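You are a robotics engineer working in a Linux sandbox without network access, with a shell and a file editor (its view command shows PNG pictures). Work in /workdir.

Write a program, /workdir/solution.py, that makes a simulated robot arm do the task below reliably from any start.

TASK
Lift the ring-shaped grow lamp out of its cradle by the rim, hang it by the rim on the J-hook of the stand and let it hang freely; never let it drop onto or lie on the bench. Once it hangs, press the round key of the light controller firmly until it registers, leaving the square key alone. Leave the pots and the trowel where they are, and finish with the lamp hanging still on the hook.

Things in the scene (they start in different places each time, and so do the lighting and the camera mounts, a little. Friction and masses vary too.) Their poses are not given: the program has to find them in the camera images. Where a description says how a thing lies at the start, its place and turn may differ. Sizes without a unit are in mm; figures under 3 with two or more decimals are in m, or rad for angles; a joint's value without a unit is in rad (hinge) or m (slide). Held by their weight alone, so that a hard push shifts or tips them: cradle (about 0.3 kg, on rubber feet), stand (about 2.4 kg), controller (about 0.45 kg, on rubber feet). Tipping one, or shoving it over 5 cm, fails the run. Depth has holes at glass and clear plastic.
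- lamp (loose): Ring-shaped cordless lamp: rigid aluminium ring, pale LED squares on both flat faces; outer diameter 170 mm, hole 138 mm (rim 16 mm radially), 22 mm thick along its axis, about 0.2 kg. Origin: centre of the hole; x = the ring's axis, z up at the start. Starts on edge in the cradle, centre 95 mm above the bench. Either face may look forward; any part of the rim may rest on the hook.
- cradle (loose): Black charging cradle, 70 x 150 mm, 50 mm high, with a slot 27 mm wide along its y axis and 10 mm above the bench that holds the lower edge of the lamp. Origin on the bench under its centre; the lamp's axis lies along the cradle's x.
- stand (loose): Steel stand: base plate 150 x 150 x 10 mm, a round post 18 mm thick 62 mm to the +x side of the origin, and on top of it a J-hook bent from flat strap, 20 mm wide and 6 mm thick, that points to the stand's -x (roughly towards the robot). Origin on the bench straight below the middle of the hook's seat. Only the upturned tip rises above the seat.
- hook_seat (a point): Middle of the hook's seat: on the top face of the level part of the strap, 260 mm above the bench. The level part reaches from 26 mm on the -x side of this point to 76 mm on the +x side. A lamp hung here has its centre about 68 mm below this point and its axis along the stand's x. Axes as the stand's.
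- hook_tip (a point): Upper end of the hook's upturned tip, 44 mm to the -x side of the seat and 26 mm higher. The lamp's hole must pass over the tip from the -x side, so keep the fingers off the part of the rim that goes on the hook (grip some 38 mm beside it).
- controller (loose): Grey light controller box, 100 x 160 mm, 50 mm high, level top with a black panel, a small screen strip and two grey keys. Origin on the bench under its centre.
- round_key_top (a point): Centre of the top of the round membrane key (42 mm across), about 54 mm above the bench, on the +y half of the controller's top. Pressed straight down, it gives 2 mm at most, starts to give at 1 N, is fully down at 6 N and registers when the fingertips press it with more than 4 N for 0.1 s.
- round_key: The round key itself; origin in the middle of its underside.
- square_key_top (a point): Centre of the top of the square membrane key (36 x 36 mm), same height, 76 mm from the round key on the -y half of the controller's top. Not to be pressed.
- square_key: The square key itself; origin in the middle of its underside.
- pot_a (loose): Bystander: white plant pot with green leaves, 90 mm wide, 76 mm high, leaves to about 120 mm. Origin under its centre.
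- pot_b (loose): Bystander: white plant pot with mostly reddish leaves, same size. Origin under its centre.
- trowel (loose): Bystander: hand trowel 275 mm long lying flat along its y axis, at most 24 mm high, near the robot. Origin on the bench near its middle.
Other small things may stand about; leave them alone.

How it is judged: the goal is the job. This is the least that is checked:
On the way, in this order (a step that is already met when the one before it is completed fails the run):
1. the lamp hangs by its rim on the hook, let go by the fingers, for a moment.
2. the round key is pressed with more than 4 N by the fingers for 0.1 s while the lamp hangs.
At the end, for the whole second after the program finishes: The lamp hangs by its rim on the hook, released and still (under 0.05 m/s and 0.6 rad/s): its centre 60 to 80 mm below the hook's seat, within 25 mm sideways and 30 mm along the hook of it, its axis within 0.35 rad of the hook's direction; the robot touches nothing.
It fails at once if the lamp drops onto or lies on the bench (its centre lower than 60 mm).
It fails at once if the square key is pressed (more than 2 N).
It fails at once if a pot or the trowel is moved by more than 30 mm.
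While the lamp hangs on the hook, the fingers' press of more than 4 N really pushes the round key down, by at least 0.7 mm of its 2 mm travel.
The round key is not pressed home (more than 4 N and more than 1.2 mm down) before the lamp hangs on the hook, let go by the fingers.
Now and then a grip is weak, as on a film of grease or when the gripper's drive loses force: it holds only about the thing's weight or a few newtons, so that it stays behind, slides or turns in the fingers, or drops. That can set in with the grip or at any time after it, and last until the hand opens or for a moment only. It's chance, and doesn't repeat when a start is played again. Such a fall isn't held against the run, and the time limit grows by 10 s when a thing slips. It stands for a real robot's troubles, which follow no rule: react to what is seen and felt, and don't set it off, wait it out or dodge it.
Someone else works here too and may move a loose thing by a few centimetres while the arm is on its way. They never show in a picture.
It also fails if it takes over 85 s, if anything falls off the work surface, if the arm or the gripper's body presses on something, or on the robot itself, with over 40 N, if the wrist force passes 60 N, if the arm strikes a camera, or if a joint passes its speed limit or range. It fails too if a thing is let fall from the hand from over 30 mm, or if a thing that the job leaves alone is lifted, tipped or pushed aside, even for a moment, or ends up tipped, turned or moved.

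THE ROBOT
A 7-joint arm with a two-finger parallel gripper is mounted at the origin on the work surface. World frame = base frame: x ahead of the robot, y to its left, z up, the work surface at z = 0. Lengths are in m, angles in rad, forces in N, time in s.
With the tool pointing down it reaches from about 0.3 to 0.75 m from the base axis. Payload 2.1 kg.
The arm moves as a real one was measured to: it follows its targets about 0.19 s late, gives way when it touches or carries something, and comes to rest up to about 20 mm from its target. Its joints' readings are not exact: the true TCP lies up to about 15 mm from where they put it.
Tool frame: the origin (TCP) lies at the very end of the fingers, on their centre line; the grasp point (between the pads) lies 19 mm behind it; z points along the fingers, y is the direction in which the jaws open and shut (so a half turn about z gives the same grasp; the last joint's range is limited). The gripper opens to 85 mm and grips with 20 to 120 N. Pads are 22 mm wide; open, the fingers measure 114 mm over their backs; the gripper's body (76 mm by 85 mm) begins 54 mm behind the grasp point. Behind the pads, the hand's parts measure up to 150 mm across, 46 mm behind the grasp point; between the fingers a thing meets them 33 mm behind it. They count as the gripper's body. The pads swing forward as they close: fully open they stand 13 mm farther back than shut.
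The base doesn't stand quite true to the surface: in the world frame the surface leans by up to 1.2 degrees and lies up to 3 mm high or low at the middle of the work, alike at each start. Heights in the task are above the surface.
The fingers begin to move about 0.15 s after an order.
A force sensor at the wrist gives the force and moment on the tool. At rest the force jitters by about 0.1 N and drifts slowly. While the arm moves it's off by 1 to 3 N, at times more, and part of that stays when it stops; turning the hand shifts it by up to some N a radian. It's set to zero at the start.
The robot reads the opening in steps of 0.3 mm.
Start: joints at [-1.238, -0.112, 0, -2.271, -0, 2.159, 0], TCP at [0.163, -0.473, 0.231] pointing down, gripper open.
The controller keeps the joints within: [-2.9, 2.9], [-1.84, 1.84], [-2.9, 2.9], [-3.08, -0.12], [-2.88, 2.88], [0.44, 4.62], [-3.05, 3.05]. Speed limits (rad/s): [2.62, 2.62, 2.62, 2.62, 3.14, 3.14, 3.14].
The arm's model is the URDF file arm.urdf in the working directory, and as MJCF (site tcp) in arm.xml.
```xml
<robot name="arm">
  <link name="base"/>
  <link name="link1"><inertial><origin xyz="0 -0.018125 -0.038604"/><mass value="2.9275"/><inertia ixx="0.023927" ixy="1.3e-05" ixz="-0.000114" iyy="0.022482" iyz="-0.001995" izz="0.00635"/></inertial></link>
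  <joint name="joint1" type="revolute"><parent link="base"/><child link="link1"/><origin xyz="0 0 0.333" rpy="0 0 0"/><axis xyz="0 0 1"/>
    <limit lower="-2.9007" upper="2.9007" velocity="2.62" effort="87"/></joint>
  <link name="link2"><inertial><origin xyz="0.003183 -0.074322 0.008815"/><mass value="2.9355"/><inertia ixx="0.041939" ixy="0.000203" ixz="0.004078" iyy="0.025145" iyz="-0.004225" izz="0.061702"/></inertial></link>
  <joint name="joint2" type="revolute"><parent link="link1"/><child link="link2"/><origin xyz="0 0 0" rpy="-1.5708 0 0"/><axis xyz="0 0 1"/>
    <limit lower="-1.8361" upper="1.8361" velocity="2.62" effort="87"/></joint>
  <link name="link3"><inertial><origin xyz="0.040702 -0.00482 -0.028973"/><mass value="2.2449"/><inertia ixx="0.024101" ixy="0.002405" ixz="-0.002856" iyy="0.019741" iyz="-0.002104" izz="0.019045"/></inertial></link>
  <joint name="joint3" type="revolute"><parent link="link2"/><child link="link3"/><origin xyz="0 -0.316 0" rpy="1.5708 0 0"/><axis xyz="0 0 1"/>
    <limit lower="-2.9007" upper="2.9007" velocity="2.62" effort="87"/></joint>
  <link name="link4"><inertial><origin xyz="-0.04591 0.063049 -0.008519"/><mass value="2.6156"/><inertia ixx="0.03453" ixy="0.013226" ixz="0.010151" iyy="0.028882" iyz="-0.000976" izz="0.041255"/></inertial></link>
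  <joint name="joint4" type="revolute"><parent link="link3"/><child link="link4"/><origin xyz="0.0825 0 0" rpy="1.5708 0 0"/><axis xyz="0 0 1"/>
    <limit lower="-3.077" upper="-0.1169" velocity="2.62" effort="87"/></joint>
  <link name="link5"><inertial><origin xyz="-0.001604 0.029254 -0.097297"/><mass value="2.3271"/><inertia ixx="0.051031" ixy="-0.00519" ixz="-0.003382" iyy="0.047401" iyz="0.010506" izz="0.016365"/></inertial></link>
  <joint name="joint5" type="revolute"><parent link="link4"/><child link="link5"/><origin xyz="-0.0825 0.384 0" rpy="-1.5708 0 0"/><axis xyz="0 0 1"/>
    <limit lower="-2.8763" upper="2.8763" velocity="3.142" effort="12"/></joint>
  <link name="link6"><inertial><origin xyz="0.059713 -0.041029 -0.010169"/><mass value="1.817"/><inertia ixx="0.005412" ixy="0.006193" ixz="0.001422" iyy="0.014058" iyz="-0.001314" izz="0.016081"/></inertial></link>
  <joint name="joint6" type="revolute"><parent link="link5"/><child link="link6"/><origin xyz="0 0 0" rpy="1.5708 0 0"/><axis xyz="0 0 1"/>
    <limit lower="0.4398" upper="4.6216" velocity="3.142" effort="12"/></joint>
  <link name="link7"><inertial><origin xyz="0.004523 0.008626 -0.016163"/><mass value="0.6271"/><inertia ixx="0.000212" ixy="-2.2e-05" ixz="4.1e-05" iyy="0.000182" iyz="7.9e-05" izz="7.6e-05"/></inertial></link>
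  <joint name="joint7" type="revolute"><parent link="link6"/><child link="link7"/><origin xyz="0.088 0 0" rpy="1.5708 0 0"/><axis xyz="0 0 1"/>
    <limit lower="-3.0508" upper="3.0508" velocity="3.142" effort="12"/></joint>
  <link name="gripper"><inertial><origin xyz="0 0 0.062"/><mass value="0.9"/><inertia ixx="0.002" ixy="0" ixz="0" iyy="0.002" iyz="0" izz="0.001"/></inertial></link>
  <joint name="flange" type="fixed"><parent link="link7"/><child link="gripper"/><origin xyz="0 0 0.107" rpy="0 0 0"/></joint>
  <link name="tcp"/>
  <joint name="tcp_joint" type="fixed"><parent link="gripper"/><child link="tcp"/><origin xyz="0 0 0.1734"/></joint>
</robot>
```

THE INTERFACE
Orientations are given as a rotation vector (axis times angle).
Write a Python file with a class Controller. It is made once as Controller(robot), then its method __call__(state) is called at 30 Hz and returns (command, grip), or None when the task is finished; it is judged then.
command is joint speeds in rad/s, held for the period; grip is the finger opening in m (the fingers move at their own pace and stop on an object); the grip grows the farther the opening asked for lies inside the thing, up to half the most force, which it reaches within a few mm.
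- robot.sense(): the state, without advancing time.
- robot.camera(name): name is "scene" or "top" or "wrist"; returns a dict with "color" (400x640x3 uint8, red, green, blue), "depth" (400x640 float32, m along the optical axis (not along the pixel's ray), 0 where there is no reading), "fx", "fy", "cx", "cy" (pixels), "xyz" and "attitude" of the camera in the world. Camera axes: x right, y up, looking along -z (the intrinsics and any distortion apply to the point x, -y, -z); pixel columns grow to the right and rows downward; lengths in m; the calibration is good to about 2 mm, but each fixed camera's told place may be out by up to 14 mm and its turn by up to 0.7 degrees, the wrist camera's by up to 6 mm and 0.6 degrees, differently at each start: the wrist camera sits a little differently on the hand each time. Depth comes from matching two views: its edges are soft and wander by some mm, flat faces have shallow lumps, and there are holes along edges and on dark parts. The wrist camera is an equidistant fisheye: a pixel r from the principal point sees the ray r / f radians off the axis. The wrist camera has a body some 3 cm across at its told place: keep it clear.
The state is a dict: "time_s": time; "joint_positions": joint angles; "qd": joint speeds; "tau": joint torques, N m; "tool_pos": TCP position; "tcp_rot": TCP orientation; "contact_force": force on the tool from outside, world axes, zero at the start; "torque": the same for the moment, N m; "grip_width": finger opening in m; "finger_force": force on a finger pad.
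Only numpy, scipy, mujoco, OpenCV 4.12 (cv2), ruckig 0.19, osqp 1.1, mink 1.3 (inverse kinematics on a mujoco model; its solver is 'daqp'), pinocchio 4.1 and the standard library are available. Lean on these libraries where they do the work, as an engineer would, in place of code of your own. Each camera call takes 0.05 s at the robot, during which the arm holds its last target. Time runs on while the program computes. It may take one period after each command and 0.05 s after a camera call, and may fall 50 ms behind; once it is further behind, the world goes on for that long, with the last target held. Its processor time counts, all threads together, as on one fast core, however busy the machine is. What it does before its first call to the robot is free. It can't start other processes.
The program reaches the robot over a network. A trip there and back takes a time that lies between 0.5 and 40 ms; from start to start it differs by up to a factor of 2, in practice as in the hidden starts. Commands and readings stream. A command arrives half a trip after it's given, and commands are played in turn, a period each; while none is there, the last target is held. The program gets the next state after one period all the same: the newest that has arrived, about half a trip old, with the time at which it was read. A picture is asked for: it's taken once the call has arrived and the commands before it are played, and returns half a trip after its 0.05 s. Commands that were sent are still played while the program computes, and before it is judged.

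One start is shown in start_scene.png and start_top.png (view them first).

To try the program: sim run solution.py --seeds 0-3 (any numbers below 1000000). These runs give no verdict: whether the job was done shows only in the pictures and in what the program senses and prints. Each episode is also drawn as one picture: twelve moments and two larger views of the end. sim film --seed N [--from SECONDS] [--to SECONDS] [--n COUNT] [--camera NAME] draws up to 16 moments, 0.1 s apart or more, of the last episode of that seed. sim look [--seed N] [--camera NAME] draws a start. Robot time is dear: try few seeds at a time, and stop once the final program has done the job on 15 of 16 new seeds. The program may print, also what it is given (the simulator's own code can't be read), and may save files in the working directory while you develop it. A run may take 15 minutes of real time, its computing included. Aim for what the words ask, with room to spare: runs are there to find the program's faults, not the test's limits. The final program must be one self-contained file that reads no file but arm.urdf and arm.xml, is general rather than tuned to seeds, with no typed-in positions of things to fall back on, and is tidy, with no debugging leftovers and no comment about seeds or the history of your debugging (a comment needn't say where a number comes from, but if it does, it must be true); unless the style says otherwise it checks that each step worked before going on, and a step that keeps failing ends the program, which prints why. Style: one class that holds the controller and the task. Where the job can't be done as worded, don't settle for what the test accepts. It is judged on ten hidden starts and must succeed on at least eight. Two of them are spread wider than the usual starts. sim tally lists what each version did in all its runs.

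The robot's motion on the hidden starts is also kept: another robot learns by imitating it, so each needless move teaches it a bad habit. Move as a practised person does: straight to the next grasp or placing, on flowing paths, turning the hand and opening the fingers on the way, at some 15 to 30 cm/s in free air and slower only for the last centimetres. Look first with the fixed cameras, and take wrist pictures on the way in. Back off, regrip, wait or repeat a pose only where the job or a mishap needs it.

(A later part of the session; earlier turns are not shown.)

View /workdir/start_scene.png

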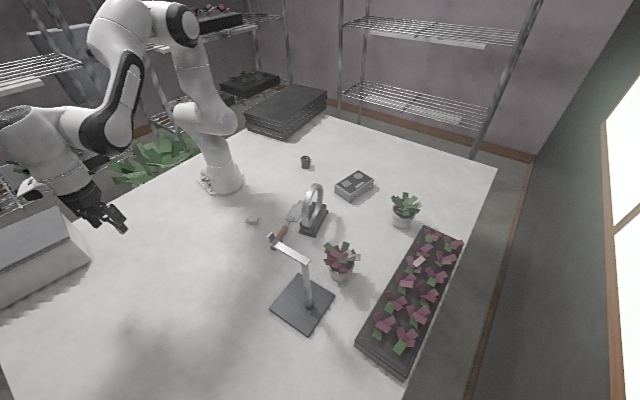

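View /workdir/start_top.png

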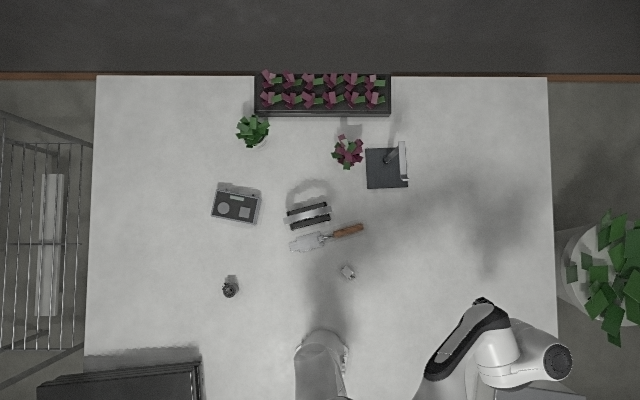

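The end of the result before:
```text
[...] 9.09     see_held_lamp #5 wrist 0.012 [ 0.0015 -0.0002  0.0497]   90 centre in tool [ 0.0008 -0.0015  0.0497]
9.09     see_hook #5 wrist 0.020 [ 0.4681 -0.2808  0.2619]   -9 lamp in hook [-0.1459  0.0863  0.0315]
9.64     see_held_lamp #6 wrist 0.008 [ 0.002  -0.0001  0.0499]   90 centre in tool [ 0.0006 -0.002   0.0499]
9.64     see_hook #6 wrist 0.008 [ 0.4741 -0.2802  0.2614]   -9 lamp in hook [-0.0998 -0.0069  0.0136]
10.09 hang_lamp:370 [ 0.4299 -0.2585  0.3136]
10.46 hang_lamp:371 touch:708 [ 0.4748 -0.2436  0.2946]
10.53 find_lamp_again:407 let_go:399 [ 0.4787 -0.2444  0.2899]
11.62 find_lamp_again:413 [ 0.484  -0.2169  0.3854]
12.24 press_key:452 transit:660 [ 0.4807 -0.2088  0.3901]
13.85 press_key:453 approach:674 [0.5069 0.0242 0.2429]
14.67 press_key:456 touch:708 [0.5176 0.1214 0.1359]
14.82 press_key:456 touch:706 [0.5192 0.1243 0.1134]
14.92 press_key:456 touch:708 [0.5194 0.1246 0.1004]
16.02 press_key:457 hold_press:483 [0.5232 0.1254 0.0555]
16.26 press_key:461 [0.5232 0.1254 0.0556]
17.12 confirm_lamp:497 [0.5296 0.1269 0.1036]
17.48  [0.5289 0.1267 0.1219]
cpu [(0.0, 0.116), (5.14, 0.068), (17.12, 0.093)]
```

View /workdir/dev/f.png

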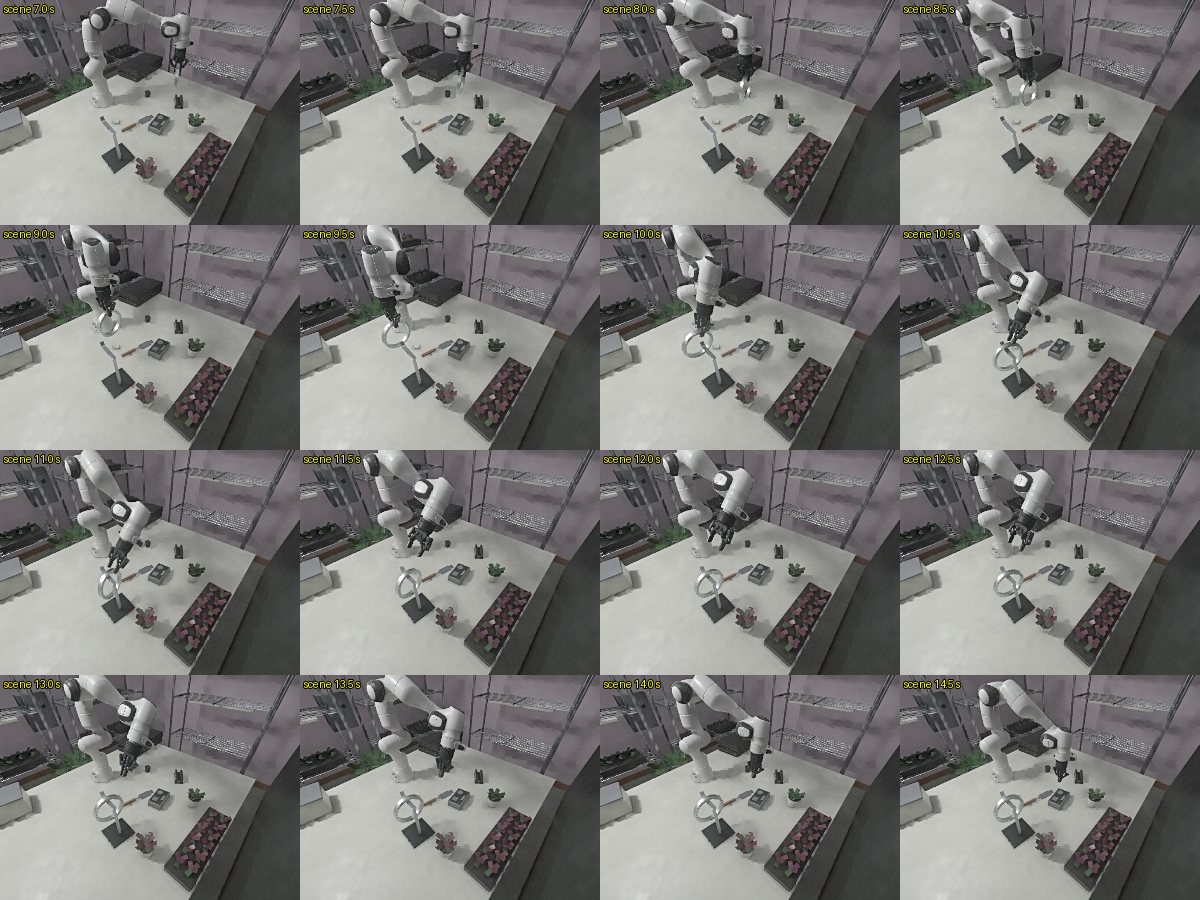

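```bash
cd /workdir; wc -l solution.py; awk 'length>100{print FILENAME": "FNR}' solution.py; sed -n 1,55p solution.py; sed -n 205,560p solution.py
```

```bash
cd /workdir; sed -n 560,1100p solution.py
```

```text
1062 solution.py
solution.py: 190
solution.py: 885
"""Hang the ring lamp on the stand's hook, then press the controller's round key.

The top camera gives a first place for each thing; wrist pictures taken on the way in refine it.
The lamp is pinched at its top, where its weight does not twist it in the fingers, and is rolled
about its axis while it goes over the hook, which brings the fingers beside the strap. A lamp that
slips away is looked for and picked up again, from the bench if need be.

Poses are 4x4 matrices in the world frame, lengths are in m. The task is a generator that yields
once per control period.
"""
from collections import deque
from types import SimpleNamespace

import cv2
import mink
import mujoco
import numpy as np
import ruckig
from scipy.optimize import least_squares
from scipy.spatial import cKDTree
from scipy.spatial.transform import Rotation

# The lamp's frame has x along its axis and z towards the part of the rim that is gripped.
RIM_RADIUS, RIM_HALF_WIDTH, LAMP_HALF_THICKNESS = 0.077, 0.008, 0.011
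# The hook's frame is at the seat, with x towards the post.
SEAT_HEIGHT, HANG_DEPTH = 0.260, 0.068
HOOK_FRONT, HOOK_BACK, POST_X, POST_RADIUS = -0.043, 0.076, 0.062, 0.009
# The key's frame is at the round key's top, which lies at KEY_X, KEY_Y on the controller.
KEY_HEIGHT, KEY_RADIUS, KEY_X, KEY_Y = 0.054, 0.021, -0.012, 0.038

FULL_OPENING, PAD_HALF_WIDTH = 0.085, 0.011
PAD_SEEN_TO = -0.019           # tool z at which the depth picture of an open pad ends
# Spheres (x, y, z, radius) in the tool frame: fingers, knuckles, body, camera, wrist.
HAND = np.array([[0, 0.028, -0.02, 0.018], [0, -0.028, -0.02, 0.018],
                 [0, 0.038, -0.055, 0.022], [0, -0.038, -0.055, 0.022],
                 [0, 0.048, -0.095, 0.024], [0, -0.048, -0.095, 0.024], [0, 0, -0.115, 0.045],
                 [-0.071, 0, -0.143, 0.028], [0, 0, -0.19, 0.055], [0, 0, -0.27, 0.06]])
THREAD_FROM, THREAD_RISE = 0.115, 0.076    # the lamp comes from this far before and above its place
HANG_ROLL = 0.7                # of a lamp gripped on edge; puts the pads 50 mm beside the seat
LYING_PITCH, LYING_ROLL = 0.7, 1.9     # of the hand on a lying lamp, and of that lamp at the hook

DT = 1 / 30
LAG = 0.2                      # by which the arm trails its reference, s
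TRIM_GAIN = 3.0                # of the integrator that removes sag and friction errors, 1/s
FAST, NEAR, CREEP = 0.26, 0.14, 0.035
ACCELERATION, JERK = 0.6, 4.0
LOOK_PERIOD = 0.45
MARGIN = 0.06                  # kept between the hand or lamp and the things that they pass
BUMP_FORCE, SEAT_FORCE, KEY_FORCE, FIRM_GRIP = 8.0, 3.5, 7.0, 15.0
ATTEMPTS = 4
DOWN = np.diag([1.0, -1.0, -1.0])


def unit(v):
    return v / np.linalg.norm(v)
    """Centre, long direction, length and width of the rectangle round points seen from above."""
    centre, size, angle = cv2.minAreaRect(points[:, :2].astype(np.float32))
    angle = np.radians(angle + 90 * (size[1] > size[0]))
    return np.array(centre), np.array([np.cos(angle), np.sin(angle), 0]), max(size), min(size)


def match_pattern(image, seen, pattern):
    """Normalised correlation of a 0/1 pattern with the seen pixels of the image, at each shift."""
    def total(values, weights=np.ones_like(pattern)):
        return cv2.matchTemplate(values, weights, cv2.TM_CCORR)

    image = image * seen
    count, bright, grey = total(seen) + 1, total(seen, pattern), total(image)
    spread = (total(image ** 2) - grey ** 2 / count) * (bright - bright ** 2 / count)
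    score = (total(image, pattern) - grey * bright / count) / np.sqrt(np.maximum(spread, 1))
    return score * (count > 0.5 * pattern.size) * (bright > 0.4 * pattern.sum())


class Controller:
    def __init__(self, robot):
        cv2.setNumThreads(1)
        self.robot = robot
        self.state = self.now = self.tool = None

        model = mujoco.MjModel.from_xml_path('arm.xml')
        self.arm, self.trial_arm = mink.Configuration(model), mink.Configuration(model)
        self.tcp_task = mink.FrameTask('tcp', 'site', 1.0, 0.2, lm_damping=0.01)
        self.elbow_task = mink.PostureTask(model, cost=[0, 0, 0.02, 0, 0, 0, 0])
        self.elbow_task.set_target(np.zeros(7))
        self.joint_range = model.jnt_range.copy()
        self.limits = [mink.ConfigurationLimit(model, min_distance_from_limits=0.13),
                       mink.VelocityLimit(model, {f'joint{i}': 1.7 for i in range(1, 8)})]
        self.planner, self.motion = ruckig.Ruckig(6), ruckig.InputParameter(6)
        self.trajectory = ruckig.Trajectory(6)
        self.motion.max_acceleration = [ACCELERATION] * 3 + [2.0, 2.0, 3.0]
        self.motion.max_jerk = [JERK] * 3 + [14.0, 14.0, 20.0]
        self.hurry = 0                 # periods left in which the reference makes up for a picture
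        self.target = None             # the joint target that the commands add up to
        self.trim, self.trimming = np.zeros(7), True
        self.history, self.forces = deque(maxlen=20), deque(maxlen=8)
        self.grip = FULL_OPENING
        self.squeezed = -np.inf        # when a pad last felt something

        self.rays = {}
        self.mount = None              # pose of the tool in the wrist camera's told frame
        self.mount_error, self.top_error = np.zeros(3), np.zeros(3)
        self.lamp_at_start = None      # where the survey put the lamp's centre
        self.looked = -np.inf
        self.up = None                 # the bench's normal
        self.hook = self.lamp = self.key = None
        self.key_seen = -np.inf        # when the wrist camera last saw the key
        self.scenery = None            # (x, y, height) of what stood on the bench, but the lamp
        self.clutter = None            # points on the things about that the hand has to miss
        self.hold = None               # pose of the tool in the lamp's frame
        self.rolls = ()                # the rolls at which the lamp can be hung from this hold
        self.lying = self.carrying = self.hung = False
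        self.see = {'lamp': self.see_lamp, 'hook': self.see_hook, 'key': self.see_key}
        self.steps = self.task()

    def __call__(self, state):
        self.state, self.now = state, state['time_s']
        self.tool = shift(*state['tool_pos']) @ turn(*state['tcp_rot'])
        self.forces.append(np.array(state['contact_force']))
        if state['finger_force'] > 0.2:
            self.squeezed = self.now
        try:
            next(self.steps)
        except StopIteration:
            print('Done: the round key was pressed and the lamp hangs still on the hook.')
            return None
        except RuntimeError as reason:
            print(f'Stopped: {reason}.')
            return None
        return self.joint_speeds(), self.grip

    # ------------------------------------------------------------------ the task

    def task(self):
        self.arm.update(np.array(self.state['joint_positions']))
        self.target = self.arm.q.copy()
        self.motion.current_position = to_coords(self.tool)
        self.aim(self.tool, FAST)
        self.survey()
        for _ in range(ATTEMPTS):
            if (yield from self.pick_lamp()):
                yield from self.hang_lamp()
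            if not self.hung:
                yield from self.find_lamp_again()
            if self.hung:
                break
        else:
            raise RuntimeError('the lamp could not be hung on the hook')
        for _ in range(ATTEMPTS):
            if (yield from self.press_key()):
                break
        else:
            raise RuntimeError('the round key could not be pressed')
        yield from self.confirm_lamp()

    def pick_lamp(self):
        """Grip the lamp and lift it clear; whether it is then in the fingers."""
        self.choose_hold()
        self.grip = 0.05 if self.lying else FULL_OPENING

        def grasp():
            return self.lamp @ self.hold

        def above():
            return shift(*0.1 * self.up) @ grasp()

        yield from self.transit(above, 'lamp')
        if not (yield from self.approach(grasp, above, 'lamp', early=0.1)):
            print('The way to the lamp was blocked.')
            return False
        self.grip = 0.0
        yield from self.wait(0.25)
        self.review()
        if not (yield from self.close_on_rim()):
            print('The fingers did not close firmly on the rim.')
            return False
        self.carrying = True
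        lifted = shift(*0.15 * self.up) @ grasp()
        yield from self.go(lambda: lifted, 0.2, until=self.lamp_lost, flow=True)
        return self.still_held()

    def close_on_rim(self):
        """Close the fingers, once more if the grip feels weak; whether they hold the rim."""
        for last_try in (False, True):
            self.grip = 0.0
            yield from self.wait(2.0, lambda: self.state['grip_width'] < 0.028)
            self.trimming = False
            yield from self.wait(0.5, lambda: self.state['finger_force'] > FIRM_GRIP)
            self.trimming = True
            on_rim = 0.01 < self.state['grip_width'] < 0.028
            if not on_rim or self.state['finger_force'] > FIRM_GRIP or last_try:
                return on_rim
            print('The grip is weak; gripping again.')
            self.grip = 0.05
            yield from self.wait(1.0, lambda: self.state['grip_width'] > 0.045)

    def hang_lamp(self):
        """Carry the lamp to the hook, seat it and let go; sets self.hung if it stays there."""
        roll = self.choose_roll()

        def front():
            return self.at_hook(-THREAD_FROM, THREAD_RISE, roll if self.lying else 0.0)

        def over_seat():
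            return self.at_hook(0, THREAD_RISE - 0.008, roll)

        yield from self.transit(front, 'hook')
        for _ in range(ATTEMPTS):
            if (yield from self.approach(over_seat, front, 'hook')):
                break
            if not self.still_held():
                return
            print('The lamp met something on its way over the hook.')
            yield from self.go(front, NEAR, until=self.lamp_lost)
            yield from self.glance(self.see_hook)
            yield from self.go(front, NEAR, until=self.lamp_lost)
        else:
            raise RuntimeError('the lamp did not go over the hook')

        for _ in range(ATTEMPTS):
            bumped = self.felt(BUMP_FORCE)
            yield from self.go(lambda: self.at_hook(0, 0.025, roll), NEAR, until=bumped, early=0.3)
            yield from self.touch(lambda: self.at_hook(0, 0, roll), 'hook', 0.011, SEAT_FORCE)
            if not self.still_held():
                return
            view = self.picture('wrist')
            self.see_held_lamp(view)
            self.see_hook(view)
            if self.on_seat(self.lamp, 0.016, 0.007):
                break
            print('The lamp is not on the seat; placing it again.')
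            self.trimming = True
            raised = shift(*0.055 * self.up) @ self.tool
            yield from self.go(lambda: raised, NEAR, flow=True)
            roll = self.choose_roll()
            yield from self.go(over_seat, NEAR, until=self.lamp_lost, early=0.2)
        else:
            raise RuntimeError('the lamp could not be seated on the hook')
        yield from self.let_go(flow=True)
        yield from self.glance(self.see_hanging_lamp)

    def let_go(self, flow):
        """Open the fingers and draw them up and back, off the rim."""
        self.grip, self.carrying = max(self.grip, 0.05), False
        self.aim(self.tool, NEAR)
        yield from self.wait(1.5, lambda: self.state['grip_width'] > 0.028)
        if self.state['grip_width'] <= 0.028:
            raise RuntimeError('the fingers do not open')
        self.trimming = True
        clear = shift(*0.055 * self.up) @ self.tool @ shift(z=-0.055)
        yield from self.go(lambda: clear, 0.2, flow=flow)

    def find_lamp_again(self):
        """After a mishap, get the hand clear and find where the lamp has come to rest."""
        self.carrying, self.trimming = False, True
        self.brake()
        self.grip, before = 0.05 if self.lying else FULL_OPENING, None
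        if apart(self.tool, self.hook) < 0.13:
            yield from self.let_go(flow=False)
        elif self.motion.target_position[2] < 0.25:
            risen = to_pose(np.array(self.motion.target_position))
            risen[2, 3] = 0.25
            yield from self.go(lambda: risen, 0.2, early=0.2)
        for look in range(24):
            yield from self.wait(0.3)
            found = None
            for name in ('wrist', 'top', 'scene'):
                view = self.picture(name)
                found = self.search_lamp(view)
                if found is not None:
                    break
            if found is not None and before is not None and apart(found, before) < 0.005:
                break
            if found is None and look % 4 == 3:
                yield from self.move_aside()
            before = found
        else:
            raise RuntimeError('the lamp is nowhere to be seen at rest')
        self.lamp = found
        self.lying = abs(found[:3, 0] @ view.up) > 0.6
        self.hung = self.on_seat(found, 0.03, 0.02, along=0.03 if view.wrist else 0.045)
        if not self.hung and found[2, 3] > 0.16 and apart(found, self.hook) < 0.12:
            raise RuntimeError('the lamp is caught on the stand, off the seat')
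        if not self.lying:
            self.lamp = ring_frame(found[:3, 3], found[:3, 0], view.up)
        self.note_clutter(view)

    def move_aside(self):
        """Rise and draw in, for a wider wrist view and to uncover the bench."""
        side = unit(self.tool[:3, 3] * [1, 1, 0])
        yaw = self.motion.current_position[5]
        lookout = frame(0.36 * side + [0, 0, 0.42], [np.cos(yaw), np.sin(yaw), 0], -self.up)
        yield from self.transit(lambda: lookout)
        yield from self.go(lambda: lookout, FAST)

    def press_key(self):
        """Press the round key with the shut fingers and rise again; whether it went home."""
        direction = self.choose_press_direction()

        def over(height):
            return shift(*height * self.up) @ frame(self.key[:3, 3], direction, -self.up)

        self.grip = 0.0
        yield from self.transit(lambda: over(0.12), 'key')
        clear = yield from self.approach(lambda: over(0.025), lambda: over(0.12), 'key')
        pressed = False
        if clear and self.now - self.key_seen < 1.5:
            rest = yield from self.touch(lambda: over(0), 'key', 0.035, KEY_FORCE)
            pressed = rest is not None and (yield from self.hold_press(rest))
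        tip = self.tool[:3, 3]
        self.trimming = False
        risen = shift(*0.07 * self.up) @ self.tool
        yield from self.go(lambda: risen, 0.2)
        self.trimming = True
        self.see_key(self.picture('wrist'))
        x, y, z = local(self.key, tip)
        if pressed and np.hypot(x, y) < 0.75 * KEY_RADIUS and abs(z) < 0.012:
            return True
        print('The round key was not pressed home.')
        if self.now > self.key_seen:
            self.see_key(self.picture('scene'))
        return False

    def hold_press(self, rest):
        """Keep the key down for a quarter of a second, leaning on if the force falls short."""
        firm = 0
        for _ in range(45):
            force = (self.forces[-1] - rest) @ self.up
            firm = firm + 1 if force > KEY_FORCE else 0
            if firm * DT > 0.25:
                return True
            if force < KEY_FORCE + 1:
                self.motion.target_position = np.array(self.motion.target_position) \
                    - np.r_[0.0004 * self.up, 0, 0, 0]
            yield
        return False

    def confirm_lamp(self):
        """Watch the lamp through a fixed camera until it is seen to hang still."""
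        for name in ('scene', 'top'):
            lamp, centres = self.hook @ shift(z=-HANG_DEPTH), deque(maxlen=3)
            for _ in range(60):
                lamp, share = fit_ring(self.picture(name), lamp, 0.035, lowest=0.13)
                if share < 0.2 or not self.on_seat(lamp, 0.05, 0.03, along=0.055):
                    break
                centres.append(lamp[:3, 3])
                if len(centres) == 3 and np.ptp(centres, axis=0).max() < 0.004:
                    return
                yield from self.wait(0.12)
        raise RuntimeError('the lamp was not seen to hang still at the end')

    # ------------------------------------------------------------------ checks

    def lamp_lost(self):
        return self.carrying and (self.state['grip_width'] < 0.01 or self.now - self.squeezed > 0.2)

    def still_held(self):
        if self.lamp_lost():
            print('The lamp slipped out of the fingers.')
            self.carrying = False
        return self.carrying

    def on_seat(self, lamp, sideways, high, along=0.028):
        x, y, z = local(self.hook, lamp[:3, 3])
        return (abs(x) < along and abs(y) < sideways and abs(z + HANG_DEPTH) < high
                and abs(lamp[:3, 0] @ self.hook[:3, 0]) > np.cos(0.33))

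    def worth_a_look(self, thing):
        """Whether a wrist picture is due and the thing is near and not behind the hand."""
        pose = getattr(self, thing)
        if self.now - self.looked < LOOK_PERIOD or apart(self.tool, pose) < 0.075:
            return False
        x, y, z = apply(self.mount, local(self.tool, pose[:3, 3]))
        lowest = -0.3 if thing == 'lamp' else -0.22
        return apart(self.tool, pose) < 0.16 or (
            np.hypot(x, y) < 0.3 and abs(x) < -1.1 * z and lowest * -z < y < 0.65 * -z)

    def push(self, rest):
        return (self.forces[-1] + self.forces[-2]) / 2 - rest

    def felt(self, force):
        """A test for a push of this size that is not there now, or for losing the lamp."""
        rest = np.mean(self.forces, axis=0)
        return lambda: np.linalg.norm(self.push(rest)) > force or self.lamp_lost()

    # ------------------------------------------------------------------ choices

    def at_hook(self, x, rise, roll):
        """The tool's pose that holds the lamp this far along and above where it will hang."""
        return self.hook @ shift(x, 0, rise - HANG_DEPTH) @ turn(x=roll) @ self.hold

    def choose_hold(self):
        """Choose how to grip the lamp so that picking and hanging suit the arm and leave room."""
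        if self.lamp[:3, 0] @ (-self.up if self.lying else self.hook[:3, 0]) < 0:
            self.lamp = self.lamp @ turn(z=np.pi)
        if self.lying:
            # One finger goes into the hole. The hand leans along the rim, camera uppermost, so
            # that it still points downwards when it has stood the lamp up.
            cos, sin = np.cos(LYING_PITCH), np.sin(LYING_PITCH)
            options = [(self.lamp @ turn(x=angle),
                        frame([0, -0.005 * side, RIM_RADIUS], [sin, side * cos, 0],
                              [cos, -side * sin, 0]), (side * LYING_ROLL,))
                       for angle in np.arange(12) * np.pi / 6 for side in (1, -1)]
        else:
            options = [(self.lamp, frame([0, 0, RIM_RADIUS - 0.022], [0, side, 0], [0, 0, -1]),
                        (HANG_ROLL, -HANG_ROLL)) for side in (1, -1)]
        things, costs = self.obstacles(), []
        for self.lamp, self.hold, self.rolls in options:
            grasp = self.lamp @ self.hold
            descent = to_coords(grasp) + np.outer([0, 0.05, 0.1], [0, 0, 1, 0, 0, 0])
            cramped = max(0, 0.015 - self.room(descent, things).min())
            low = max(0, (self.lamp - grasp)[:3, 3] @ self.up) if self.lying else 0
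```

```text
            low = max(0, (self.lamp - grasp)[:3, 3] @ self.up) if self.lying else 0
            costs.append(400 * cramped + 100 * low
                         + min(self.hang_cost(roll, grasp) for roll in self.rolls))
        self.lamp, self.hold, self.rolls = options[np.argmin(costs)]

    def choose_roll(self):
        return min(self.rolls, key=self.hang_cost)

    def hang_cost(self, roll, *before):
        """The effort of hanging the lamp at this roll; less if the camera can see the seat."""
        seated = self.at_hook(0, 0.05, roll)
        seat_hidden = local(seated, self.hook[:3, 3] + 0.05 * self.up)[0] > 0
        front = self.at_hook(-THREAD_FROM, THREAD_RISE, roll if self.lying else 0.0)
        return self.effort([*before, front, seated]) + 0.4 * seat_hidden

    def choose_press_direction(self):
        """The direction of the tool's x axis that needs the least turn and leaves room."""
        things, start = self.obstacles(), self.motion.current_position[5]

        def cost(direction):
            coords = to_coords(frame(self.key[:3, 3], direction, -self.up))
            descent = coords + np.outer([0, 0.05, 0.1], [0, 0, 1, 0, 0, 0])
            wrist_turn = abs(coords[5] - np.arctan2(coords[1], coords[0]))
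            return (abs(coords[5] - start) + 10 * max(0, wrist_turn - 2.5)
                    + 60 * max(0, 0.03 - self.room(descent, things).min()))

        angles = start + np.linspace(-np.pi, np.pi, 16, endpoint=False)
        return min((np.array([np.cos(a), np.sin(a), 0]) for a in angles), key=cost)

    def effort(self, poses):
        """Joint travel through the poses, plus penalties for missing them or nearing a limit."""
        arm = self.trial_arm
        arm.update(self.arm.q)
        coords, cost = np.array(self.motion.current_position), 0.0
        for pose in poses:
            start, goal = arm.q.copy(), to_coords(pose)
            for share in (0.25, 0.5, 0.75, 1, 1, 1):
                self.reach(arm, coords + share * (goal - coords), 1.0)
            coords = goal
            spare = np.minimum(arm.q - self.joint_range[:, 0], self.joint_range[:, 1] - arm.q)
            cost += (np.linalg.norm((arm.q - start) * [1, 1, 1, 1, 1, 1, 0.5])
                     + 100 * np.linalg.norm(self.tcp_task.compute_error(arm))
                     + 10 * np.maximum(0.35 - spare, 0).sum() + 5 * max(0, arm.q[3] + 1.0))
        return cost

    def obstacles(self, sunk=0.0):
        """A search tree of points on the stand, the hanging lamp and the clutter."""
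        post = np.linspace([POST_X, 0, -SEAT_HEIGHT], [POST_X, 0, -0.01], 14)
        strap = np.linspace([-0.03, 0, 0], [HOOK_BACK, 0, 0], 7)
        parts = [post, strap, [[HOOK_FRONT, 0, 0.02]]]
        if self.hung:
            parts.append(ring_points(24) - [0, 0, HANG_DEPTH])
        return cKDTree(np.vstack([apply(self.hook, np.vstack(parts)),
                                  self.clutter - sunk * self.up]))

    def room(self, path, things):
        """The gap between the things and the hand, with its load, at each point of the path."""
        spheres = HAND
        if self.carrying:
            rim = local(self.hold, ring_points(16))
            spheres = np.vstack([HAND, np.column_stack([rim, np.full(len(rim), 0.014)])])
        centres = np.einsum('nij,sj->nsi', to_rotation(path), spheres[:, :3]) + path[:, None, :3]
        distance = things.query(centres, distance_upper_bound=0.15)[0]
        return (np.minimum(distance, 0.15) - spheres[:, 3] - 0.01).min(axis=1)

    def detour(self, goal):
        """The via point of the shortest clear way to the goal, or None if the straight one is."""
        things = self.obstacles(sunk=MARGIN / 2)       # heights are surer than places
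        start, end = np.array(self.motion.current_position), to_coords(goal)
        start += 0.25 * np.array(self.motion.current_velocity)
        share = np.linspace(0, 1, 12)[:, None]
        first, last = np.minimum(self.room(np.array([start, end]), things) - 0.004, MARGIN)

        def shortfall(via):
            path = np.vstack([start + share * (via - start), via + share * (end - via)])
            wanted = np.minimum(first + 0.3 * np.linalg.norm((path - start)[:, :3], axis=1),
                                last + 0.3 * np.linalg.norm((path - end)[:, :3], axis=1))
            return (np.minimum(wanted, MARGIN) - self.room(path, things)).max()

        if shortfall((start + end) / 2) < 0.005:
            return None
        back = -self.hook[:3, 0]
        vias = [start + part * (end - start) + np.r_[size * way, 0, 0, 0]
                for part in (0.15, 0.4, 0.6, 0.85) for size in (0.03, 0.06, 0.1, 0.15, 0.2)
                for way in (self.up, back, unit(self.up + back))]
        vias.sort(key=lambda via: sum(np.linalg.norm((via - point)[:3]) for point in (start, end)))
        shortfalls = []
        for via in vias:
            shortfalls.append(shortfall(via))
            if shortfalls[-1] < 0:
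                break
        return to_pose(vias[np.argmin(shortfalls)])

    # ------------------------------------------------------------------ moves

    def transit(self, goal, watch=None):
        """Cross free air to goal(), round the stand if need be."""
        via = self.detour(goal())
        if via is not None:
            yield from self.go(lambda: via, FAST, watch, self.lamp_lost, flow=True)
        yield from self.go(goal, FAST, watch, self.lamp_lost, flow=True)

    def approach(self, goal, standoff, watch, early=0.3):
        """Close in on goal(), lining up afresh if it jumps; False after a bump or a slip."""
        bumped, recent = self.felt(BUMP_FORCE), deque([goal()], maxlen=2)

        def jumped():
            recent.append(goal())
            return apart(*recent) > 0.022

        def lined_up():
            return to_pose(0.75 * to_coords(standoff()) + 0.25 * to_coords(goal()))

        for _ in range(ATTEMPTS):
            if not (yield from self.go(goal, NEAR, watch, lambda: bumped() or jumped(),
                                       early=early)):
                return True
            if bumped() or (yield from self.go(lined_up, NEAR, watch, bumped, flow=True)):
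                break
            recent.append(goal())
        self.brake()
        return False

    def touch(self, goal, watch, beyond, force):
        """Come down on goal(), slowing to a creep, and go on until something pushes back.

        Returns the force reading from before the touch, or None if nothing was met.
        """
        rest, looked = np.mean(self.forces, axis=0), False
        while not self.lamp_lost():
            gap = (self.tool - goal())[:3, 3] @ self.up
            if self.push(rest) @ self.up > force + np.clip(100 * (gap - 0.01), 0, 2.5):
                self.halt()
                return rest
            if gap > 0.035:
                rest = np.mean(self.forces, axis=0)
            self.trimming = gap > 0.003 and self.push(rest) @ self.up < 2
            left = self.motion.current_position[:3] - goal()[:3, 3]
            aside = np.linalg.norm(np.cross(left, self.up))
            height = 0.008 if aside > 0.004 else -beyond
            self.aim(shift(*height * self.up) @ goal(),
                     np.clip(2.6 * max(left @ self.up, aside), CREEP, NEAR))
            if self.trajectory.duration < DT:
                break
            if gap < 0.057 and not looked:
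                looked = True
                yield from self.glance(self.see[watch])
            else:
                yield
        self.halt()
        return None

    def go(self, goal, speed, watch=None, until=None, flow=False, early=0.0):
        """Head for goal() while watching a thing; True if until() cuts the move short.

        The move hands over to the next one `early` seconds before it would end or, with flow,
        where it would have to start braking, so that the corner is rounded.
        """
        motion = self.motion
        while True:
            self.aim(goal(), speed)
            if until and until():
                return True
            left = np.array(motion.target_position) - motion.current_position
            pace = np.linalg.norm(motion.current_velocity[:3])
            braking = pace * (pace / ACCELERATION + ACCELERATION / JERK) / 2
            if self.trajectory.duration < early + DT or (
                    flow and np.linalg.norm(left[:3]) < braking + 0.008
                    and np.linalg.norm(left[3:]) < 0.45):
                return False
            if watch and self.worth_a_look(watch):
                yield from self.glance(self.see[watch])
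            else:
                yield

    def glance(self, see):
        """Take a wrist picture. The target is held meanwhile, so run ahead before and after."""
        self.hurry = 3
        while self.hurry:
            yield
        see(self.picture('wrist'))
        self.looked, self.hurry = self.now, 3

    def wait(self, seconds, until=None):
        end = self.now + seconds
        while self.now < end and not (until and until()):
            yield

    def aim(self, pose, speed):
        goal = to_coords(pose)
        way = abs(goal - self.motion.current_position)[:3] + 1e-6
        self.motion.target_position = goal
        self.motion.max_velocity = [speed * unit(way).max()] * 3 + [0.9, 0.9, 1.5]
        self.plan()

    def plan(self):
        """Plan the reference to its goal; the axes arrive together unless round-off forbids."""
        try:
            self.motion.synchronization = ruckig.Synchronization.Time
            self.planner.calculate(self.motion, self.trajectory)
        except ruckig.RuckigError:
            self.motion.synchronization = ruckig.Synchronization.No
            self.planner.calculate(self.motion, self.trajectory)

    def brake(self):
        """Bring the reference to rest in a short way."""
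        self.motion.target_position = (np.array(self.motion.current_position)
                                       + 0.1 * np.array(self.motion.current_velocity))
        self.motion.current_velocity = 0.5 * np.array(self.motion.current_velocity)

    def halt(self):
        self.motion.current_velocity = self.motion.current_acceleration = [0.0] * 6
        self.motion.target_position = self.motion.current_position

    def reach(self, arm, coords, seconds):
        rotation = mink.SO3.from_matrix(to_rotation(coords))
        self.tcp_task.set_target(mink.SE3.from_rotation_and_translation(rotation, coords[:3]))
        speeds = mink.solve_ik(arm, [self.tcp_task, self.elbow_task], seconds, 'daqp',
                               damping=1e-4, limits=self.limits)
        arm.integrate_inplace(speeds, seconds)

    def joint_speeds(self):
        """Advance the reference and return the speeds that take the arm's target to it."""
        motion, step = self.motion, DT * (1.35 if self.hurry else 1)
        self.plan()
        motion.current_position, motion.current_velocity, motion.current_acceleration = \
            np.round(self.trajectory.at_time(min(step, self.trajectory.duration)), 9)
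        self.history.append(np.r_[self.now, self.arm.q])
        for _ in range(2):
            self.reach(self.arm, np.array(motion.current_position), step / 2)
        if self.trimming:
            # The lag is only roughly known, so the error counts for less the faster the arm goes.
            past = np.array(self.history).T
            due = np.array([np.interp(self.now - LAG, past[0], joint) for joint in past[1:]])
            gain = TRIM_GAIN / (1 + (np.linalg.norm(self.state['qd']) / 0.5) ** 2)
            self.trim += gain * DT * (due - self.state['joint_positions'])
            self.trim = np.clip(self.trim, -0.06, 0.06)
        target = np.clip(self.arm.q + self.trim, *(self.joint_range + [0.1, -0.1]).T)
        speeds = np.clip((target - self.target) / DT, -2.4, 2.4)
        self.target += speeds * DT
        self.hurry = max(0, self.hurry - 1)
        return speeds

    # ------------------------------------------------------------------ seeing

    def picture(self, name):
        """A picture as a grid of world points, with their heights above the bench."""
        shot = self.robot.camera(name)
        wrist, depth = name == 'wrist', shot['depth']
        step = 2 if wrist else 1
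        if name not in self.rays:
            row, column = np.mgrid[:depth.shape[0]:step, :depth.shape[1]:step]
            x, y = (column - shot['cx']) / shot['fx'], (shot['cy'] - row) / shot['fy']
            angle = np.hypot(x, y) + 1e-9
            stretch = np.tan(angle) / angle if wrist else 1.0
            self.rays[name] = np.dstack([x * stretch, y * stretch, -np.ones_like(x)])
        view = SimpleNamespace(shot=shot, wrist=wrist, noise=0.0015 if wrist else 0.003,
                               camera=shift(*shot['xyz']) @ turn(*shot['attitude']),
                               tool=self.tool)
        valid, kernel = depth > 0, np.ones((3, 3), np.uint8)
        nearest = cv2.erode(np.where(valid, depth, np.float32(np.inf)), kernel)
        off_edges = valid & (cv2.dilate(depth, kernel) - nearest < 0.04 * depth)
        if wrist:
            if self.mount is None:
                self.mount = np.linalg.inv(view.camera) @ self.tool
            view.tool = view.camera @ self.mount
            view.camera[:3, 3] -= view.tool[:3, :3] @ self.mount_error
        elif name == 'top':
            view.camera[:3, 3] -= self.top_error
        view.solid = off_edges[::step, ::step]
        view.valid = valid if name == 'top' else view.solid
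        view.points = apply(view.camera, self.rays[name] * depth[::step, ::step, None])
        x, y, z = np.moveaxis(local(view.tool, view.points), -1, 0)
        view.hand = view.valid & (abs(x) < 0.022 - 0.15 * z) & (abs(y) < 0.085) & (z < 0.006)
        view.valid, view.solid = view.valid & ~view.hand, view.solid & ~view.hand

        sample = view.points[::4, ::4][view.valid[::4, ::4]]
        sample = sample[(abs(sample[:, 0] - 0.48) < 0.35) & (abs(sample[:, 1]) < 0.65)]
        terms = np.column_stack([sample[:, :2], np.ones(len(sample))])
        view.bench = np.zeros(3)
        for gate in (0.035, 0.015, 4 * view.noise, 2 * view.noise):
            flat = abs(sample[:, 2] - terms @ view.bench) < gate
            if flat.sum() > 50:
                view.bench = np.linalg.lstsq(terms[flat], sample[flat, 2], rcond=None)[0]
        view.up = unit(np.r_[-view.bench[:2], 1])
        view.height = view.points @ np.r_[-view.bench[:2], 1] - view.bench[2]
        if not wrist:
            # The bench lies nearer to z = 0 than a fixed camera's told pose would have it.
            sunk = view.bench @ [0.55, 0, 1]
            view.points[..., 2] -= sunk
            view.camera[2, 3] -= sunk
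            view.bench[2] -= sunk
        return view

    def survey(self):
        """Find the things with the fixed cameras."""
        self.calibrate_wrist()
        for name in ('top', 'top', 'scene', 'scene'):
            view = self.picture(name)
            x, y = view.points[..., 0], view.points[..., 1]
            if self.scenery is None:
                raised = view.solid & (view.height > 0.009) & (view.height < 0.3)
                raised &= (abs(x - 0.45) < 0.5) & (abs(y) < 0.8)
                self.scenery = voxels(np.dstack([x, y, view.height])[raised], 0.01)
            view.valid &= (x > 0.15) & (np.hypot(x, y) < 0.9)
            self.up = view.up
            for thing, see in self.see.items():
                if getattr(self, thing) is None:
                    see(view)
            missing = [thing for thing in self.see if getattr(self, thing) is None]
            if not missing:
                break
        else:
            raise RuntimeError(f"the fixed cameras do not show the {' or the '.join(missing)}")
        from_lamp = np.linalg.norm(self.scenery[:, :2] - self.lamp[:2, 3], axis=1)
        self.scenery = self.scenery[(from_lamp > 0.1) | (self.scenery[:, 2] < 0.055)]
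        self.note_clutter(view)
        self.lamp_at_start = self.lamp[:3, 3]

    def review(self):
        """Look again for things that were moved, the top camera now set right by the lamp."""
        if self.lamp_at_start is not None:
            error = (self.lamp_at_start - self.lamp[:3, 3]) * [1, 1, 0]
            self.top_error = error / max(1, np.linalg.norm(error) / 0.035)
            self.hook, self.key = (shift(*-self.top_error) @ pose for pose in (self.hook, self.key))
            self.scenery, self.clutter = self.scenery - self.top_error, self.clutter - self.top_error
            self.lamp_at_start = None
        view = self.picture('top')
        self.see_hook(view)
        self.see_key(view)

    def calibrate_wrist(self):
        """Measure the error in the wrist camera's told place from where it sees the open pads."""
        view = self.picture('wrist')
        points = local(view.tool, view.points[view.hand])
        points = points[(abs(points[:, 0]) < 0.025) & (abs(points[:, 2] + 0.032) < 0.014)]
        pads = [points[abs(points[:, 1] - side * FULL_OPENING / 2) < 0.009] for side in (1, -1)]
        if min(map(len, pads)) < 20:
            return
        self.mount_error[0] = np.mean([np.percentile(p[:, 0], 5) for p in pads]) + PAD_HALF_WIDTH
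        self.mount_error[1] = np.mean([np.median(p[:, 1]) for p in pads])
        x, y, z = (local(view.tool, view.points[view.hand]) - self.mount_error).T
        faces = (abs(x) < 0.01) & (abs(abs(y) - FULL_OPENING / 2) < 0.002) & (z > -0.05)
        if faces.sum() > 50:
            self.mount_error[2] = np.percentile(z[faces], 98) - PAD_SEEN_TO

    def note_clutter(self, view):
        """Keep the points of things, but the lamp, that stand high enough to be in the way."""
        lowest = 0.012 if self.lying else 0.07
        mask = view.valid & view.solid & (view.height > lowest) & (view.height < 0.14)
        points = voxels(view.points[mask], 0.012)
        points = points[ring_distance(points, self.lamp[:3, 3], self.lamp[:3, 0]) > 0.012]
        if not self.lying:
            points = points[np.linalg.norm(points - self.lamp[:3, 3], axis=1) > 0.11]
        tall = self.scenery[(self.scenery[:, 2] > 0.07) & (self.scenery[:, 2] < 0.14)]
        self.clutter = np.vstack([points, tall[np.linalg.norm(
            tall[:, :2] - self.hook[:2, 3], axis=1) > 0.1]])

    def see_lamp(self, view):
        """Place the lamp that is to be picked up."""
        if self.lying:
            lamp, share = fit_ring(view, self.lamp, 0.025, lowest=0.008)
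            if share > 0.35:
                self.lamp, self.up = lamp, view.up
            return
        lamp = self.standing_lamp(view)
        if lamp is not None:
            flipped = self.lamp is not None and lamp[:3, 0] @ self.lamp[:3, 0] < 0
            self.lamp, self.up = lamp @ turn(z=np.pi * flipped), view.up

    def standing_lamp(self, view):
        """The lamp if it stands on edge, found by the arc of its top."""
        for arc in blobs(view, abs(view.height - 0.168) < 0.026, 60):
            centre, along, length, width = outline(arc)
            if 0.08 < length < 0.18 and width < 0.05:
                centre = np.r_[centre, np.percentile(arc[:, 2], 90) - RIM_RADIUS - RIM_HALF_WIDTH]
                guess = ring_frame(centre, unit(np.cross(along, view.up)), view.up)
                lamp, share = fit_ring(view, guess, 0.02, lowest=0.06)
                if share > 0.2:
                    # A fixed camera sees too little of the faces to tell whether the lamp leans.
                    return (ring_frame if view.wrist else frame)(lamp[:3, 3], lamp[:3, 0], view.up)
        return None

    def search_lamp(self, view):
        """The lamp wherever it is: on the hook, on edge, or among points that were not there."""
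        lamp, share = fit_ring(view, self.hook @ shift(z=-HANG_DEPTH), 0.03, lowest=0.13)
        if share > 0.2:
            return lamp
        lamp = self.standing_lamp(view)
        if lamp is not None:
            return lamp
        x, y = view.points[..., 0], view.points[..., 1]
        mask = view.valid & (view.height > 0.012) & (view.height < 0.19)
        mask &= (x > 0) & (abs(np.hypot(x, y) - 0.52) < 0.36)
        points = view.points[mask]
        squashed = [1, 1, 2.5]
        old = cKDTree(self.scenery * squashed).query(
            np.column_stack([points[:, :2], view.height[mask]]) * squashed,
            distance_upper_bound=0.022)[0] < 1
        fits = [fit_ring(view, guess, 0.012, lowest=0.008)
                for guess in ring_guesses(thin(voxels(points[~old], 0.006), 1000), 3)]
        lamp, share = max(fits, key=lambda fit: fit[1], default=(None, 0))
        return lamp if share > 0.55 else None

    def see_held_lamp(self, view):
        """Measure how the lamp sits in the fingers."""
        pinch = view.tool @ shift(z=-0.015)
        self.lamp = view.tool @ np.linalg.inv(self.hold)
        for angle in (0, 0.4, -0.4):
            guess = pinch @ turn(y=angle) @ np.linalg.inv(pinch) @ self.lamp
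            found, share = fit_ring(view, guess, 0.02, lowest=0.055)
            if share > 0.15:
                centre, axis = found[:3, 3], (found if self.lying else self.lamp)[:3, 0]
                self.lamp = ring_frame(centre, axis, pinch[:3, 3] - centre)
                self.hold = np.linalg.inv(self.lamp) @ view.tool
                return

    def see_hanging_lamp(self, view):
        lamp, share = fit_ring(view, self.lamp, 0.012, lowest=0.09)
        self.hung = share > 0.15 and self.on_seat(lamp, 0.025, 0.014)

    def see_hook(self, view):
        """Place the hook's seat from both ends of the strap or, if one is hidden, from the post."""
        stand = view.valid & (abs(view.height - 0.2) < 0.1)
        if self.hook is not None:
            stand &= np.linalg.norm((view.points - self.hook[:3, 3])[..., :2], axis=-1) < 0.15
        if view.wrist:
            # Once the roll has begun the hold is kept, or the hand would chase a turning lamp.
            if self.lying or view.tool[:3, 2] @ view.up < -0.98:
                self.see_held_lamp(view)
            lamp = view.tool @ np.linalg.inv(self.hold)
            stand[stand] = ring_distance(view.points[stand], lamp[:3, 3], lamp[:3, 0]) > 0.007
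        patches = blobs(view, stand & (view.height > SEAT_HEIGHT - 0.006 - view.noise), 25)
        if view.wrist:
            patches = [np.vstack(patches[:count]) for count in range(len(patches), 0, -1)]
        for strap in patches:
            centre, along, length, width = outline(strap)
            if (abs(length - HOOK_BACK + HOOK_FRONT) > 0.005 + 4 * view.noise
                    or abs(width - 0.02) > 0.001 + 5 * view.noise):
                continue
            if along[:2] @ (unit(centre) + [1, 0]) < 0:
                along = -along
            pose = frame(np.r_[centre, strap[0, 2]], along, view.up)
            x, y, z = local(pose, strap).T
            slope, middle = np.polyfit(x, y, 1)
            seat = (x.min() + x.max() - HOOK_FRONT - HOOK_BACK) / 2
            self.hook = pose @ shift(y=middle) @ turn(z=slope) \
                @ shift(seat, 0, np.median(z[x > seat - 0.02]))
            self.up = view.up
            return
        if view.wrist:
            self.see_post(view, view.points[stand & (abs(view.height - 0.195) < 0.05)])

    def see_post(self, view, points):
        offsets = local(self.hook, points)[:, :2] - [POST_X, 0]
        offsets = offsets[np.linalg.norm(offsets, axis=1) < 0.06]
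        if len(offsets) < 60:
            return
        face = np.median(offsets, axis=0)
        if np.percentile(np.linalg.norm(offsets - face, axis=1), 80) > 1.2 * POST_RADIUS:
            return
        away = unit([POST_X, 0] + face - local(self.hook, view.camera[:3, 3])[:2])
        hook = self.hook @ shift(*face + 0.85 * POST_RADIUS * away)
        hook[2, 3] = view.bench @ np.r_[hook[:2, 3], 1] + SEAT_HEIGHT
        self.hook = hook

    def see_key(self, view):
        """Place the round key by matching the panel's pattern on a box of the controller's size."""
        mask = abs(view.height - KEY_HEIGHT + 0.002) < 0.003 + 2 * view.noise
        places = []
        if self.key is not None:
            mask &= np.linalg.norm(view.points - self.key[:3, 3], axis=-1) < 0.22
            places.append(((self.key @ shift(-KEY_X, -KEY_Y))[:2, 3], self.key[:3, 0]))
        for top in blobs(view, mask & (cv2.medianBlur(np.uint8(mask), 5) > 0), 300):
            centre, along, length, width = outline(top)
            if 0.12 < length < 0.19 and 0.085 < width < 0.125:
                places += [(centre, side * np.cross(along, view.up)) for side in (1, -1)]
        cell, search = 0.002, 22
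        y, x = np.mgrid[-36:37, -21:22] * cell
        pattern = np.float32((np.hypot(x - KEY_X, y - KEY_Y) < KEY_RADIUS)
                             | (np.maximum(abs(x - KEY_X), abs(y + KEY_Y)) < 0.018)
                             | ((abs(x - 0.033) < 0.006) & (abs(y) < 0.025)))
        y, x = np.mgrid[-36 - search:37 + search, -21 - search:22 + search] * cell
        shot, best = view.shot, 0.62
        grey = np.float32(cv2.cvtColor(shot['color'], cv2.COLOR_RGB2GRAY))
        open_view = cv2.resize(1 - cv2.dilate(np.float32(view.hand), np.ones((7, 7))),
                               grey.shape[::-1])
        for centre, across in places:
            pose = frame(np.r_[centre, view.bench @ np.r_[centre, 1] + KEY_HEIGHT], across, view.up)
            u, v, w = np.moveaxis(local(view.camera, apply(pose, np.dstack([x, y, 0 * x]))), -1, 0)
            off_axis = np.hypot(u, v) + 1e-9
            scale = np.arctan2(off_axis, -w) / off_axis if view.wrist else -1 / w
            pixels = np.float32(np.dstack([shot['cx'] + shot['fx'] * u * scale,
                                           shot['cy'] - shot['fy'] * v * scale]))
            panel = cv2.remap(grey, pixels, None, cv2.INTER_LINEAR)
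            seen = np.floor(cv2.remap(open_view, pixels, None, cv2.INTER_NEAREST))
            _, score, _, (column, row) = cv2.minMaxLoc(match_pattern(panel, seen, pattern))
            if score > best:
                best, self.up = score, view.up
                self.key = pose @ shift((column - search) * cell + KEY_X,
                                        (row - search) * cell + KEY_Y)
                if view.wrist:
                    self.key_seen = self.now
```

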